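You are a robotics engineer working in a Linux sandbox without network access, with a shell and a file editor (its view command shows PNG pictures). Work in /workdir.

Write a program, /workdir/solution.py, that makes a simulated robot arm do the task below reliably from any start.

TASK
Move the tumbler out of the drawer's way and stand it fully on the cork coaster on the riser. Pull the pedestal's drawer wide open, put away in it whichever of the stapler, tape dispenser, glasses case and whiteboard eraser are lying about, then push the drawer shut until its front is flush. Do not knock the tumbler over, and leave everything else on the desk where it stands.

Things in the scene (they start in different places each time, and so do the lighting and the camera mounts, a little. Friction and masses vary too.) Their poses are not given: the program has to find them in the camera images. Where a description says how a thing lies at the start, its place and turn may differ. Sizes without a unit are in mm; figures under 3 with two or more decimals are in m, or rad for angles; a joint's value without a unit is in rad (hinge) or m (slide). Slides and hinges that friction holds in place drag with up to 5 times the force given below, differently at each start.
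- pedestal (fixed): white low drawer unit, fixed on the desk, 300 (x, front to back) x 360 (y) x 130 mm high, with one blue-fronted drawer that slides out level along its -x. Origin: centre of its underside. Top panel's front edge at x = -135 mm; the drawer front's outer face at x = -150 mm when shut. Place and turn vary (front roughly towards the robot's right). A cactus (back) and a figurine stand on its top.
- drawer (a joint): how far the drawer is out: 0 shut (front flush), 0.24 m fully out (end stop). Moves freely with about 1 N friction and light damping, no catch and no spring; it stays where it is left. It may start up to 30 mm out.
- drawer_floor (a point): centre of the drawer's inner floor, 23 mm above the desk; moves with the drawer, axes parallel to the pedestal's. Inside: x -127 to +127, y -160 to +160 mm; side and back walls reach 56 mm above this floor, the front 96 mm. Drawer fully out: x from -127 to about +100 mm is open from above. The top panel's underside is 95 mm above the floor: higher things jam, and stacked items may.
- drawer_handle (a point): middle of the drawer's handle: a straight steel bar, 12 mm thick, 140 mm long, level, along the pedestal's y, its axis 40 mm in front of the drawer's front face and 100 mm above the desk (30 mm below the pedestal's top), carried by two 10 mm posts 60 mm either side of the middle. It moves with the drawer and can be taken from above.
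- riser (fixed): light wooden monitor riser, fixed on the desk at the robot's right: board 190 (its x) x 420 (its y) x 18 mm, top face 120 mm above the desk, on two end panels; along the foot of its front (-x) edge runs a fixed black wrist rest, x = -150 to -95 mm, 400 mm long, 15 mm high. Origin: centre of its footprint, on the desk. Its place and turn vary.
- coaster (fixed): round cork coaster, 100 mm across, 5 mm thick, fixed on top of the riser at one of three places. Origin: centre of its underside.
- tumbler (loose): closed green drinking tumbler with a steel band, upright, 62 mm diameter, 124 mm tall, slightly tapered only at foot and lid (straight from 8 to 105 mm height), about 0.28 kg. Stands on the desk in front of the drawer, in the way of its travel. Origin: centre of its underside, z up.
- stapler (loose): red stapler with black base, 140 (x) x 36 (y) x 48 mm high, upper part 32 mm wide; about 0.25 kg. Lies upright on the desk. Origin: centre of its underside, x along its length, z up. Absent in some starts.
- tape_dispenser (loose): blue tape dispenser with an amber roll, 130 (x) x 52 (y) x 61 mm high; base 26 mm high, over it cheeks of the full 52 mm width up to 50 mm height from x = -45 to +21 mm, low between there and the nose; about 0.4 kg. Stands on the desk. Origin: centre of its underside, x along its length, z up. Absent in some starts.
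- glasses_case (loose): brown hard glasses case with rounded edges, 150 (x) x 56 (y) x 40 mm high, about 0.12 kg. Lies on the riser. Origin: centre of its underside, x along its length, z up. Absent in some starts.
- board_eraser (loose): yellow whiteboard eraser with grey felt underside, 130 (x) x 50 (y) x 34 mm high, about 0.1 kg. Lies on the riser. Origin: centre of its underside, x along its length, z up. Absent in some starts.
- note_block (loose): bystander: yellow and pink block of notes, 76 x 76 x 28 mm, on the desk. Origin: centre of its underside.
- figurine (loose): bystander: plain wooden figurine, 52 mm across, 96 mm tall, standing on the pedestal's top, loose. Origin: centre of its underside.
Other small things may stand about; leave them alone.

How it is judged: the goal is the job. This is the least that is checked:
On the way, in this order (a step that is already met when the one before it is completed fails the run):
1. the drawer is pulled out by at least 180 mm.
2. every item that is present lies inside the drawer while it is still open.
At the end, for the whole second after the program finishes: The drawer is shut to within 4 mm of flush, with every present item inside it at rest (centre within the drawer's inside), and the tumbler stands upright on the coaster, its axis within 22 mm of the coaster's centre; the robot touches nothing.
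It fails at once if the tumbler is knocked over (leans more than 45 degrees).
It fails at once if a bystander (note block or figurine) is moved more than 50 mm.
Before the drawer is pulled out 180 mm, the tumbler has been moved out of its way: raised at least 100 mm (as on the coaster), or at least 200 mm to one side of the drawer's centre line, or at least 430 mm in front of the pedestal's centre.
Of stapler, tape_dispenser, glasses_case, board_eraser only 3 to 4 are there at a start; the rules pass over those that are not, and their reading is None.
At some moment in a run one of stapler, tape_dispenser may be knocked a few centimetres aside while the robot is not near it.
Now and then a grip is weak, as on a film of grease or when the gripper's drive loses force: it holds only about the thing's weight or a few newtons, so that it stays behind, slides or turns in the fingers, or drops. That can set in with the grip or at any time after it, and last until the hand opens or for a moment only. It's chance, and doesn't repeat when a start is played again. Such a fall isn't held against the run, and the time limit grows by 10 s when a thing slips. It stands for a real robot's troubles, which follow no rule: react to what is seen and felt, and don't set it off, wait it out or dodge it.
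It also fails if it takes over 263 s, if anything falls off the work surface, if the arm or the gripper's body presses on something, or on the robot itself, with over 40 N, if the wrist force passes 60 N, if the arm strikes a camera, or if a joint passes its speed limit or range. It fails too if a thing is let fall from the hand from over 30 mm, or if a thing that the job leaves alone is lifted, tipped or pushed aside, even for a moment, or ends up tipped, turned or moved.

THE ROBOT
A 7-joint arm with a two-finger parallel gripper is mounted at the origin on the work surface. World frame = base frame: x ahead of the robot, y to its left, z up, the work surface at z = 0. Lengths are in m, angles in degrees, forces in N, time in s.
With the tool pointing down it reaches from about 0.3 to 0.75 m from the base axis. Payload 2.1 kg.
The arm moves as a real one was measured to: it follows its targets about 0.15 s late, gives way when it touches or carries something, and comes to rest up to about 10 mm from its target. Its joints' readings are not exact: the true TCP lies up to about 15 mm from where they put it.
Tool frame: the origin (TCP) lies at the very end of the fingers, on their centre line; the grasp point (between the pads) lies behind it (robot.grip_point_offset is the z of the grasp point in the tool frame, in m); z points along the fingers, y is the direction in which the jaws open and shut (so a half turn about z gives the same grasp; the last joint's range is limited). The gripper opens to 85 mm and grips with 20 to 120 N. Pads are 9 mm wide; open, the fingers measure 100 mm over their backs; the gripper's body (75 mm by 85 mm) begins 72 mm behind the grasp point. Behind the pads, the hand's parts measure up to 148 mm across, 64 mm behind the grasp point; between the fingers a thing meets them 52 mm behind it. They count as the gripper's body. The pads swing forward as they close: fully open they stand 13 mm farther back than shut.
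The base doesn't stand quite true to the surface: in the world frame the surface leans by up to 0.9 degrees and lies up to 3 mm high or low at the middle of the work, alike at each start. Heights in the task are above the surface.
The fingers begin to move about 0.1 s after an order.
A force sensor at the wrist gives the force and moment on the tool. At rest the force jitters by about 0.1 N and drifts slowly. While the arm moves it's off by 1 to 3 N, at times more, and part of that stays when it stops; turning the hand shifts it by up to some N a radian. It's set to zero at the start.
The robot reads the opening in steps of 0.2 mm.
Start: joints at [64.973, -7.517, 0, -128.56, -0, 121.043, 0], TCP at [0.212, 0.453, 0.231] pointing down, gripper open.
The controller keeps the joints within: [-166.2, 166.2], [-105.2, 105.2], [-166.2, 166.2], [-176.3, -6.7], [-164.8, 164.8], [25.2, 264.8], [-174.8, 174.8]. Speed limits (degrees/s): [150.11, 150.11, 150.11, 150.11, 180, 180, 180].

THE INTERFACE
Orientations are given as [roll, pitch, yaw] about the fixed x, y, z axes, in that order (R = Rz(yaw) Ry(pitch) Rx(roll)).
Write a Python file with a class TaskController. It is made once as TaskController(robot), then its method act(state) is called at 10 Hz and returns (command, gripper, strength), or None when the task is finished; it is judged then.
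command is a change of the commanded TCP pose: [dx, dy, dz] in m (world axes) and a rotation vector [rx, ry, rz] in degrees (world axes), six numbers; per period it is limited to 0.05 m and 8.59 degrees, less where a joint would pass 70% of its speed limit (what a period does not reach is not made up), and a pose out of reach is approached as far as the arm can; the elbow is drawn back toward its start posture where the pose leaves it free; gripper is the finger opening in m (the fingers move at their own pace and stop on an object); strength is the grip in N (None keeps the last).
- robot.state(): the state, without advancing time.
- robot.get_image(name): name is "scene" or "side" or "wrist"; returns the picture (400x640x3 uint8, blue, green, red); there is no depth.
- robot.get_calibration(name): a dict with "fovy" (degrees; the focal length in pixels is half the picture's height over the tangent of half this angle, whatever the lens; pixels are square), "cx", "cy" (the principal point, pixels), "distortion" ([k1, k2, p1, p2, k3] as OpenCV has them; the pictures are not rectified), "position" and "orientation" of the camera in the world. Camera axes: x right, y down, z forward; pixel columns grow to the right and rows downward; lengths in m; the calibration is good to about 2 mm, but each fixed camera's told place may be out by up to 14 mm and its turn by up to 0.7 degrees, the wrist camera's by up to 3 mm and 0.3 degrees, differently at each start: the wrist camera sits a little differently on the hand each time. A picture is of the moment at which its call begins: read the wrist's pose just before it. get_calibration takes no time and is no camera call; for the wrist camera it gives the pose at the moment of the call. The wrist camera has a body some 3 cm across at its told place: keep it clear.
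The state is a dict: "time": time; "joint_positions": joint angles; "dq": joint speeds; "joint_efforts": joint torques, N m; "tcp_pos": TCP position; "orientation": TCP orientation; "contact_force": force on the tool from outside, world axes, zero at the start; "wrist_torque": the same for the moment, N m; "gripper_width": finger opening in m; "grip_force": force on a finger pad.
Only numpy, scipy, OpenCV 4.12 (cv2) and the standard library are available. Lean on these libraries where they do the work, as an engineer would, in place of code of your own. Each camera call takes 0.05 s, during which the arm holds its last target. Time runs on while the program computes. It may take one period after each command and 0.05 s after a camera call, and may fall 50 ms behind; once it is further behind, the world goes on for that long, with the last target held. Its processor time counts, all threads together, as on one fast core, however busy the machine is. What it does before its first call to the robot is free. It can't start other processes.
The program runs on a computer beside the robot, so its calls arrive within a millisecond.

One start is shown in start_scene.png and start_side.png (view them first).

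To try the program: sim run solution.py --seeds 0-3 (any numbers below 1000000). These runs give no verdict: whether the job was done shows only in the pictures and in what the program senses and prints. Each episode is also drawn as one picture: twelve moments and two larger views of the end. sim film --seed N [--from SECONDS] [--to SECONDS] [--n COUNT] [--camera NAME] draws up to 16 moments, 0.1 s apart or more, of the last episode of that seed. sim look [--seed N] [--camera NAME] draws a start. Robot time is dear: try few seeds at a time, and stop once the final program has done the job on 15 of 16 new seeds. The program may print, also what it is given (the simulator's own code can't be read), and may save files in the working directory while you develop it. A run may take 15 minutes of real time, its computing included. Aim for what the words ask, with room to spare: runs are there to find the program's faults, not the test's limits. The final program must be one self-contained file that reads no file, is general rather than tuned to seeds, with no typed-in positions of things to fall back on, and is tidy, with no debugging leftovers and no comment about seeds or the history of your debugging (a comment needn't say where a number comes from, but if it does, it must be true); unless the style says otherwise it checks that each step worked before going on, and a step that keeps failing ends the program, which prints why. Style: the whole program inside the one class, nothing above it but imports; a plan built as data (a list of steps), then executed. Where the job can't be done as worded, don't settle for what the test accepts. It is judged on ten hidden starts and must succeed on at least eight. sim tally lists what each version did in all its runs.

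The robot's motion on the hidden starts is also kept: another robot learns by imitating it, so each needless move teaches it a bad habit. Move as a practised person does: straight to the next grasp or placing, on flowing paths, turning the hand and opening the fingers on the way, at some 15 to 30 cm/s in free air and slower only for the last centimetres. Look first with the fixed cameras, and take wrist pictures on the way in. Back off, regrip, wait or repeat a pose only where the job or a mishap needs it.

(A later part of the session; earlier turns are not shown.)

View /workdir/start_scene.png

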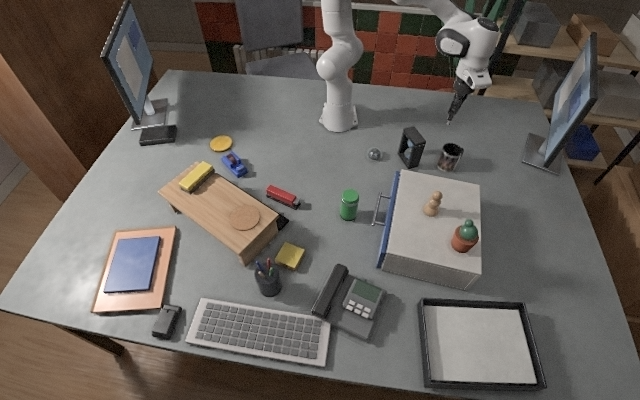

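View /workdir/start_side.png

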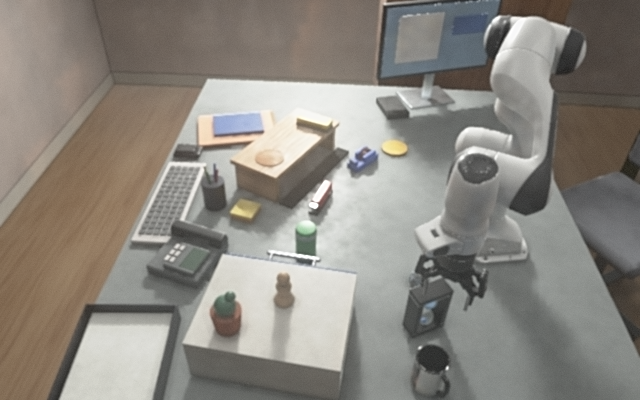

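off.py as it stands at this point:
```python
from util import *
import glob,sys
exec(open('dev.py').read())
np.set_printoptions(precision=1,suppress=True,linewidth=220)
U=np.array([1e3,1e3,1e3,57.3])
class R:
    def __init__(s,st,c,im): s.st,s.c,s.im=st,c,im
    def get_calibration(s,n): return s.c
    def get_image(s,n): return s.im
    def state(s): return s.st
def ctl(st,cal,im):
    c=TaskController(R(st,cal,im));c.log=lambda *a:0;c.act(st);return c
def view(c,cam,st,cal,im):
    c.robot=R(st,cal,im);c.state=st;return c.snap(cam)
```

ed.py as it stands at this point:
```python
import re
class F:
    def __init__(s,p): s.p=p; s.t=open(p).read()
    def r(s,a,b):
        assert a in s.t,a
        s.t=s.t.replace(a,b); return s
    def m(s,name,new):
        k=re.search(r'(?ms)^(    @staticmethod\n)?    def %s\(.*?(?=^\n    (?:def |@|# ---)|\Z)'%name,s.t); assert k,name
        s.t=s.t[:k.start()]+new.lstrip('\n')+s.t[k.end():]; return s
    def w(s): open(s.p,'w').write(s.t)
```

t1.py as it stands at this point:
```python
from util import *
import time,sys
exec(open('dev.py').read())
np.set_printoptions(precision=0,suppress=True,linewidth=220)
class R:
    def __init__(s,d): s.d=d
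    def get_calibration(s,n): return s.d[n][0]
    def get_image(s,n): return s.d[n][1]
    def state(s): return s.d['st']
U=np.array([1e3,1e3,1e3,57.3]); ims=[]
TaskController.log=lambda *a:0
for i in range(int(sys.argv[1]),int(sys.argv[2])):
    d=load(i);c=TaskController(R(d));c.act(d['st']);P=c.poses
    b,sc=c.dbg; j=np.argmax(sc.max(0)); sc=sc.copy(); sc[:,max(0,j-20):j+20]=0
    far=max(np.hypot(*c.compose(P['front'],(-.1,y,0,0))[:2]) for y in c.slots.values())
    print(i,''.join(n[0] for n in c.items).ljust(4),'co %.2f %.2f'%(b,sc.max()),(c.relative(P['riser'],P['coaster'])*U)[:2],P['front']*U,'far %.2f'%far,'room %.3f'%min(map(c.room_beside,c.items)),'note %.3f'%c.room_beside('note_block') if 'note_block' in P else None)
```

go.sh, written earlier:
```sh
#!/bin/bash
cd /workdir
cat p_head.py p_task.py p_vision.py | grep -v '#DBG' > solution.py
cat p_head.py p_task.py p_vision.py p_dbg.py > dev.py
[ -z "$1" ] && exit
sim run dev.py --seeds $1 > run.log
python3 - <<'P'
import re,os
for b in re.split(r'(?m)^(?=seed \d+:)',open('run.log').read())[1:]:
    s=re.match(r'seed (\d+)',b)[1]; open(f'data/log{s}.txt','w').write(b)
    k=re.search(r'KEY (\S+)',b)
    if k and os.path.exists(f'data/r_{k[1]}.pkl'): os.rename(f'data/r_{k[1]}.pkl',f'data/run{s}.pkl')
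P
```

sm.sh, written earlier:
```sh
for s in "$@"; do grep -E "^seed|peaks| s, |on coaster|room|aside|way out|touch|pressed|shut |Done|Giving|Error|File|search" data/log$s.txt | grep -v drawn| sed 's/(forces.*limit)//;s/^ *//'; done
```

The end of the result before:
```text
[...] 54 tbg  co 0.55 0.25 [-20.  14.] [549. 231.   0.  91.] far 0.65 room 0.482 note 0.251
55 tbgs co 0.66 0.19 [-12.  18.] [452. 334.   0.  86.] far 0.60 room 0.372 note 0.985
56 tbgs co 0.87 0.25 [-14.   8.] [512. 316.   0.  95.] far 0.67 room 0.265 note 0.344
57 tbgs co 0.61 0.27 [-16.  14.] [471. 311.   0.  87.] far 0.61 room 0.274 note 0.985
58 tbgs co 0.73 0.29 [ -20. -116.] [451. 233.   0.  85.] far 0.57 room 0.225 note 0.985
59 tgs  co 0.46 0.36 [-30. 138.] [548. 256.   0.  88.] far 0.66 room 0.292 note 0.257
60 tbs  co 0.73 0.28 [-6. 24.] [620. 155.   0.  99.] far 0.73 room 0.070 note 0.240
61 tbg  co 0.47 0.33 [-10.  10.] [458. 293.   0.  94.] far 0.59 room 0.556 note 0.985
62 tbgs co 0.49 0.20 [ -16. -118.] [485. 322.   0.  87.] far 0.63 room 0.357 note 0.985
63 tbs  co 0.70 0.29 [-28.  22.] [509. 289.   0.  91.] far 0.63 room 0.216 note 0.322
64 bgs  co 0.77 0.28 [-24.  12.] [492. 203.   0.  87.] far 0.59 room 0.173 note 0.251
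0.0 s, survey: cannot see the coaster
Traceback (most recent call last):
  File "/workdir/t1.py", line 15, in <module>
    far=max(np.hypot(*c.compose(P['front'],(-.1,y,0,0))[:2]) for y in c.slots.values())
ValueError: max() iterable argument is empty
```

```bash
cd /workdir; cat > t4.py <<'E'
from off import *
import itertools
def smap(self,view,frame,blur,eps,bg,sw):
    def along(field,k): return cv2.matchTemplate(np.float32(field*(hidden==0)),np.float32(k),cv2.TM_CCORR)
    step=.002;xs,ys=(np.arange(-r-.054,r+.0541,step) for r in(.046,.17))
    view=self.masked(view,self.items,1)
    chroma,value,hidden=self.rectify(view,[cv2.blur(view.chroma,(blur,)*2),cv2.blur(view.value,(blur,)*2),view.hidden],frame,xs,ys)
    dx,dy=np.mgrid[-27:28,-27:28]*step;r=np.hypot(dx,dy);rim=abs(r-.05)<.003;inn=abs(r-.036)<.005;a=np.arctan2(dy,dx)
    gx,gy=np.gradient([np.log(value+1),sw*chroma/(value+1)],axis=(1,2));pw=(gx**2+gy**2).sum(0)+eps**2
    k=rim/rim.sum();f=(1,1) if bg==0 else (.6,1.4) if bg==1 else (.3,1.7)
    s=f[0]*along((gx**2-gy**2).sum(0)/pw,k*np.cos(2*a))+f[1]*along((2*gx*gy).sum(0)/pw,k*np.sin(2*a))
    cen=self.placed(frame,self.grid(xs[27:-27],ys[27:-27]))
    for n in self.items: s[np.linalg.norm(cen-self.poses[n][:3],axis=-1)<.075]=0
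    return cv2.GaussianBlur(s,(0,0),1)
D=[]
for i in range(100):
    d=load(i);c=TaskController(None);c.log=lambda*a:0
    c.robot=SimpleNamespace(state=lambda:d['st'],get_calibration=lambda n:d[n][0],get_image=lambda n:d[n][1]);c.act(d['st'])
    D.append((c,c.snap('scene'),c.snap('side'),c.poses['riser']+(0,0,.125,0)))
def marg(s):
    j=s.max(0).argmax();t=s.copy();t[:,max(0,j-15):j+15]=0;return s.max(),t.max(),j*2-170
for P in itertools.product((1,3),(.006,.012),(0,1,2),(2,)):
  for w in(0,.6):
    M=np.array([marg(smap(c,a,f,*P)+(w and w*cv2.dilate(smap(c,b,f,*P),np.ones((35,35))))) for c,a,b,f in D])
    ra=M[:,0]/M[:,1];bad=np.where(abs(M[:,2,None]-[-112,12,146]).min(1)>22)[0]
    print(P,w,'minbest %.2f'%M[:,0].min(),'ratio',np.sort(ra)[[0,1,2,5,10,50]].round(2).tolist(),bad)
E
python3 t4.py
```

```text
0.0 s, survey: cannot see the coaster
(1, 0.006, 0, 2) 0 minbest 0.52 ratio [1.48, 1.51, 1.6, 1.71, 1.8, 2.26] []
(1, 0.006, 0, 2) 0.6 minbest 0.85 ratio [1.31, 1.32, 1.33, 1.35, 1.37, 1.65] []
(1, 0.006, 1, 2) 0 minbest 0.52 ratio [1.94, 1.96, 2.16, 2.21, 2.34, 2.98] []
(1, 0.006, 1, 2) 0.6 minbest 0.84 ratio [1.41, 1.41, 1.43, 1.48, 1.55, 1.82] []
(1, 0.006, 2, 2) 0 minbest 0.53 ratio [2.22, 2.32, 2.41, 2.56, 2.73, 3.57] []
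(1, 0.006, 2, 2) 0.6 minbest 0.84 ratio [1.46, 1.49, 1.54, 1.6, 1.65, 1.91] []
(1, 0.012, 0, 2) 0 minbest 0.38 ratio [1.21, 1.27, 1.41, 1.47, 1.67, 2.15] []
(1, 0.012, 0, 2) 0.6 minbest 0.65 ratio [1.11, 1.25, 1.26, 1.28, 1.34, 1.64] []
(1, 0.012, 1, 2) 0 minbest 0.39 ratio [1.54, 1.7, 1.97, 2.11, 2.22, 2.93] []
(1, 0.012, 1, 2) 0.6 minbest 0.67 ratio [1.26, 1.31, 1.35, 1.47, 1.51, 1.86] []
(1, 0.012, 2, 2) 0 minbest 0.40 ratio [1.99, 2.31, 2.37, 2.64, 2.8, 3.55] []
(1, 0.012, 2, 2) 0.6 minbest 0.66 ratio [1.41, 1.44, 1.57, 1.6, 1.64, 2.0] []
(3, 0.006, 0, 2) 0 minbest 0.49 ratio [1.41, 1.54, 1.62, 1.69, 1.73, 2.21] []
(3, 0.006, 0, 2) 0.6 minbest 0.82 ratio [1.22, 1.29, 1.3, 1.34, 1.38, 1.6] []
(3, 0.006, 1, 2) 0 minbest 0.50 ratio [1.52, 1.7, 1.75, 2.02, 2.15, 2.81] []
(3, 0.006, 1, 2) 0.6 minbest 0.83 ratio [1.26, 1.32, 1.37, 1.44, 1.5, 1.78] []
(3, 0.006, 2, 2) 0 minbest 0.49 ratio [1.63, 1.72, 1.97, 2.4, 2.51, 3.27] []
(3, 0.006, 2, 2) 0.6 minbest 0.79 ratio [1.28, 1.35, 1.43, 1.5, 1.62, 1.9] []
(3, 0.012, 0, 2) 0 minbest 0.33 ratio [1.01, 1.29, 1.32, 1.38, 1.53, 2.06] [65]
(3, 0.012, 0, 2) 0.6 minbest 0.58 ratio [1.01, 1.2, 1.21, 1.24, 1.3, 1.59] [65]
(3, 0.012, 1, 2) 0 minbest 0.33 ratio [1.29, 1.58, 1.82, 1.89, 1.99, 2.75] []
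(3, 0.012, 1, 2) 0.6 minbest 0.59 ratio [1.15, 1.27, 1.34, 1.42, 1.46, 1.79] []
(3, 0.012, 2, 2) 0 minbest 0.34 ratio [1.6, 1.66, 1.99, 2.3, 2.49, 3.34] []
(3, 0.012, 2, 2) 0.6 minbest 0.54 ratio [1.29, 1.29, 1.45, 1.51, 1.56, 1.94] []
```

```bash
cd /workdir; python3 - <<'E'
from ed import F
v=F('p_vision.py')
v.r('''        layers = [cv2.blur(view.chroma, (3, 3)), cv2.blur(view.value, (3, 3)), view.hidden]
''','''        cell = (3, 3) if view.camera == "wrist" else (1, 1)
        layers = [cv2.blur(view.chroma, cell), cv2.blur(view.value, cell), view.hidden]
''').r("0.012 ** 2","0.006 ** 2").r("        score = (along_rim(","        # The rim's diagonal parts count for more, as the wood's grain and edges run along the frame's axes.\n        score = (0.6 * along_rim(").r("+ along_rim((2","+ 1.4 * along_rim((2").w()
E
./go.sh; python3 t1.py 65 100; ./go.sh 16,45,60,65; bash sm.sh 16 45 60 65; grep -h " coaster" data/log{16,45,60,65}.txt | grep -v survey
```

```text
65 bgs  co 0.52 0.21 [   4. -116.] [527. 223.   0.  86.] far 0.62 room 0.316 note 0.224
66 tbgs co 0.76 0.19 [-14.  10.] [553. 151.   0.  93.] far 0.67 room 0.079 note 0.985
67 tgs  co 0.83 0.29 [ -18. -118.] [539. 205.   0.  87.] far 0.64 room 0.167 note 0.245
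68 tbgs co 0.72 0.26 [-26. 142.] [461. 287.   0.  93.] far 0.61 room 0.304 note 0.985
69 tbgs co 0.84 0.25 [-20. 148.] [508. 164.   0.  95.] far 0.63 room 0.116 note 0.238
70 tbgs co 0.84 0.22 [-14.   2.] [491. 298.   0.  99.] far 0.66 room 0.296 note 0.317
71 tbg  co 0.84 0.21 [-16.  10.] [559. 225.   0.  93.] far 0.66 room 0.346 note 0.305
72 tbs  co 0.86 0.27 [ -18. -106.] [434. 261.   0.  84.] far 0.54 room 0.251 None
73 tbgs co 0.63 0.18 [ -28. -122.] [479. 180.   0. 100.] far 0.61 room 0.122 note 0.276
74 tbgs co 0.80 0.20 [-20.  12.] [573. 245.   0.  93.] far 0.71 room 0.277 note 0.276
75 tbgs co 0.79 0.25 [ -28. -116.] [498. 239.   0.  93.] far 0.63 room 0.221 note 0.297
76 tbs  co 0.92 0.29 [ -12. -118.] [537. 325.   0.  95.] far 0.68 room 0.339 note 0.338
77 tbgs co 0.68 0.19 [ -20. -118.] [559. 284.   0.  88.] far 0.69 room 0.397 note 0.367
78 tbgs co 0.79 0.21 [-22.  12.] [498. 175.   0.  97.] far 0.63 room 0.205 note 0.235
79 bgs  co 0.73 0.25 [-22.  24.] [587. 148.   0.  82.] far 0.67 room 0.369 note 0.257
80 tbgs co 0.77 0.27 [ -28. -104.] [605. 184.   0.  93.] far 0.73 room 0.271 note 0.218
81 tbs  co 0.74 0.25 [-20. 144.] [581. 205.   0.  92.] far 0.69 room 0.248 note 0.234
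82 bgs  co 0.72 0.19 [-24.  10.] [523. 172.   0. 100.] far 0.64 room 0.282 note 0.249
83 tbgs co 0.76 0.19 [ -26. -126.] [503. 336.   0.  87.] far 0.65 room 0.356 note 0.406
84 tbgs co 0.82 0.19 [-22.   8.] [517. 301.   0.  98.] far 0.68 room 0.284 note 0.243
85 bg   co 0.83 0.25 [ -14. -110.] [476. 336.   0.  90.] far 0.58 room 0.985 note 0.411
86 tbgs co 0.66 0.10 [-20. 140.] [514. 200.   0.  88.] far 0.63 room 0.255 note 0.279
87 tbg  co 0.80 0.20 [-26. 144.] [557. 191.   0.  90.] far 0.65 room 0.323 note 0.262
88 bgs  co 0.77 0.21 [ -26. -108.] [549. 298.   0.  94.] far 0.68 room 0.261 note 0.332
89 tbg  co 0.78 0.31 [-24. 144.] [502. 296.   0.  82.] far 0.60 room 0.186 note 0.985
90 tbs  co 0.72 0.29 [ -26. -112.] [475. 256.   0.  89.] far 0.59 room 0.279 note 0.985
91 tbgs co 0.73 0.20 [ -22. -130.] [543. 212.   0.  87.] far 0.66 room 0.354 note 0.236
92 tgs  co 0.78 0.27 [ -14. -114.] [444. 207.   0.  88.] far 0.54 room 0.249 note 0.985
93 tbgs co 0.57 0.19 [ -28. -124.] [506. 245.   0.  89.] far 0.63 room 0.398 note 0.259
94 tbs  co 0.75 0.24 [-22.   8.] [420. 230.   0.  82.] far 0.51 room 0.370 note 0.985
95 tbgs co 0.73 0.17 [ -16. -116.] [604. 170.   0.  88.] far 0.72 room 0.144 note 0.235
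96 bgs  co 0.85 0.22 [ -16. -122.] [470. 288.   0.  90.] far 0.59 room 0.422 note 0.332
97 tbgs co 0.64 0.24 [-14.  26.] [600. 252.   0. 100.] far 0.75 room 0.158 note 0.302
98 tbgs co 0.82 0.22 [-20.   4.] [499. 357.   0.  87.] far 0.65 room 0.329 note 0.985
99 tbs  co 0.76 0.26 [-18. 140.] [481. 276.   0.  99.] far 0.62 room 0.380 note 0.371
seed 16: ran (62.4 s, 0.3 s of it while the program computed)
peaks : {'wrist_N': 22.88, 'joint_speed': 0.51}
7.12 touch True [2.9 -0.7 5.5 -0.1] 0.000
7.47 on coaster [2.4 3.3]
7.58 aside stapler [505.4 -84.6 0.0 423.4] [265.4 -204.6 0.0 423.4] 0.408
13.88 touch True [1.2 0.2 0.1 -0.1] 0.000
17.78 room 0.270 0.235 True
28.33 touch True [-0.6 1.1 -2.3 0.0] 0.000
37.53 touch True [-1.1 0.8 0.4 0.1] 0.000
41.8 s, put_away tape_dispenser: the grip on the tape_dispenser is weak
46.58 touch True [-0.8 -0.2 -3.9 0.1] 0.000
54.08 touch True [-1.0 0.8 -1.2 -0.3] 0.000
61.03 shut True 0.002 0.000
Done: the tumbler is on the coaster and the drawer is shut on tape_dispenser, board_eraser, glasses_case, stapler
seed 45: ran (64.28 s, 0.42 s of it while the program computed)
peaks : {'wrist_N': 16.12, 'joint_speed': 0.46}
7.76 touch True [3.4 0.1 6.6 -0.2] 0.000
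8.11 on coaster [1.4 5.1]
8.21 aside tape_dispenser [571.1 -13.6 0.0 448.3] [331.1 -213.6 0.0 448.3] 0.434
12.3 s, open_drawer: the grip on the tape_dispenser is weak
12.97 aside tape_dispenser [571.6 -13.2 0.0 448.9] [331.6 -213.2 0.0 448.9] 0.460
16.48 touch True [1.8 -0.1 0.7 -0.1] 0.000
20.48 room 0.279 0.235 True
31.93 touch True [-0.3 0.7 0.4 0.1] 0.000
40.02 touch True [-0.1 0.3 0.3 0.2] 0.000
47.73 touch True [-0.6 -0.2 -2.6 -0.0] 0.000
51.7 s, put_away tape_dispenser: the grip on the tape_dispenser is weak
56.08 touch True [-0.1 -0.1 -1.9 0.1] 0.000
62.92 shut True 0.001 0.000
Done: the tumbler is on the coaster and the drawer is shut on tape_dispenser, board_eraser, glasses_case, stapler
seed 60: ran (51.13 s, 0.28 s of it while the program computed)
peaks : {'wrist_N': 16.65, 'joint_speed': 0.48}
7.83 touch True [1.9 -2.2 4.6 -0.3] 0.000
8.18 on coaster [-2.0 -3.2]
8.28 aside stapler [502.6 -30.3 0.0 417.3] [382.6 -70.3 0.0 417.3] 0.126
14.47 touch True [1.0 0.4 -0.2 -0.0] 0.000
18.07 room 0.277 0.235 True
27.43 touch True [-0.5 -2.4 2.5 0.3] 0.000
35.12 touch True [-2.1 0.1 -1.7 0.2] 0.000
42.83 touch True [-2.3 -1.9 0.7 0.1] 0.015
49.77 shut True 0.004 0.000
Done: the tumbler is on the coaster and the drawer is shut on tape_dispenser, board_eraser, stapler
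seed 65: ran (47.05 s, 0.2 s of it while the program computed)
peaks : {'wrist_N': 14.61, 'joint_speed': 0.42}
7.92 touch True [2.0 -1.3 6.2 -0.0] 0.000
8.27 on coaster [5.6 1.8]
12.97 room 0.261 0.235 True
23.02 touch True [-0.7 0.3 -0.1 0.0] 0.000
31.22 touch True [-1.2 -0.3 2.2 0.4] 0.000
38.62 touch True [-1.0 -0.3 -2.0 0.3] 0.000
45.67 shut True -0.002 0.000
Done: the tumbler is on the coaster and the drawer is shut on board_eraser, glasses_case, stapler
    6.12   coaster [626.1 -284.0 125.0 331.2] 0.465
    6.38   coaster [629.4 -290.4 125.0 331.2] 0.450
    6.72   coaster [623.2 -289.2 125.0 331.2] 0.407
    7.47   coaster [624.2 -287.5 125.0 331.2] 0.442
    7.47 on coaster [2.4 3.3]
    Done: the tumbler is on the coaster and the drawer is shut on tape_dispenser, board_eraser, glasses_case, stapler
    6.86   coaster [607.3 -360.9 125.0 322.7] 0.652
    7.11   coaster [604.5 -361.2 125.0 322.7] 0.501
    7.36   coaster [603.0 -360.0 125.0 322.7] 0.614
    8.11   coaster [603.0 -360.0 125.0 322.7] 0.568
    8.11 on coaster [1.4 5.1]
    Done: the tumbler is on the coaster and the drawer is shut on tape_dispenser, board_eraser, glasses_case, stapler
    6.83   coaster [543.9 -389.3 125.0 324.4] 0.481
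    7.08   coaster [543.6 -396.5 125.0 324.4] 0.622
    7.43   coaster [538.8 -393.0 125.0 324.4] 0.594
    8.18   coaster [541.1 -389.7 125.0 324.4] 0.541
    8.18 on coaster [-2.0 -3.2]
    Done: the tumbler is on the coaster and the drawer is shut on tape_dispenser, board_eraser, stapler
    6.72   coaster [503.3 -466.0 125.0 326.5] 0.468
    6.97   coaster [502.2 -467.7 125.0 326.5] 0.564
    7.32   coaster [498.8 -465.5 125.0 326.5] 0.533
    8.27   coaster [494.9 -460.5 125.0 326.5] 0.415
    8.27 on coaster [5.6 1.8]
    Done: the tumbler is on the coaster and the drawer is shut on board_eraser, glasses_case, stapler
```

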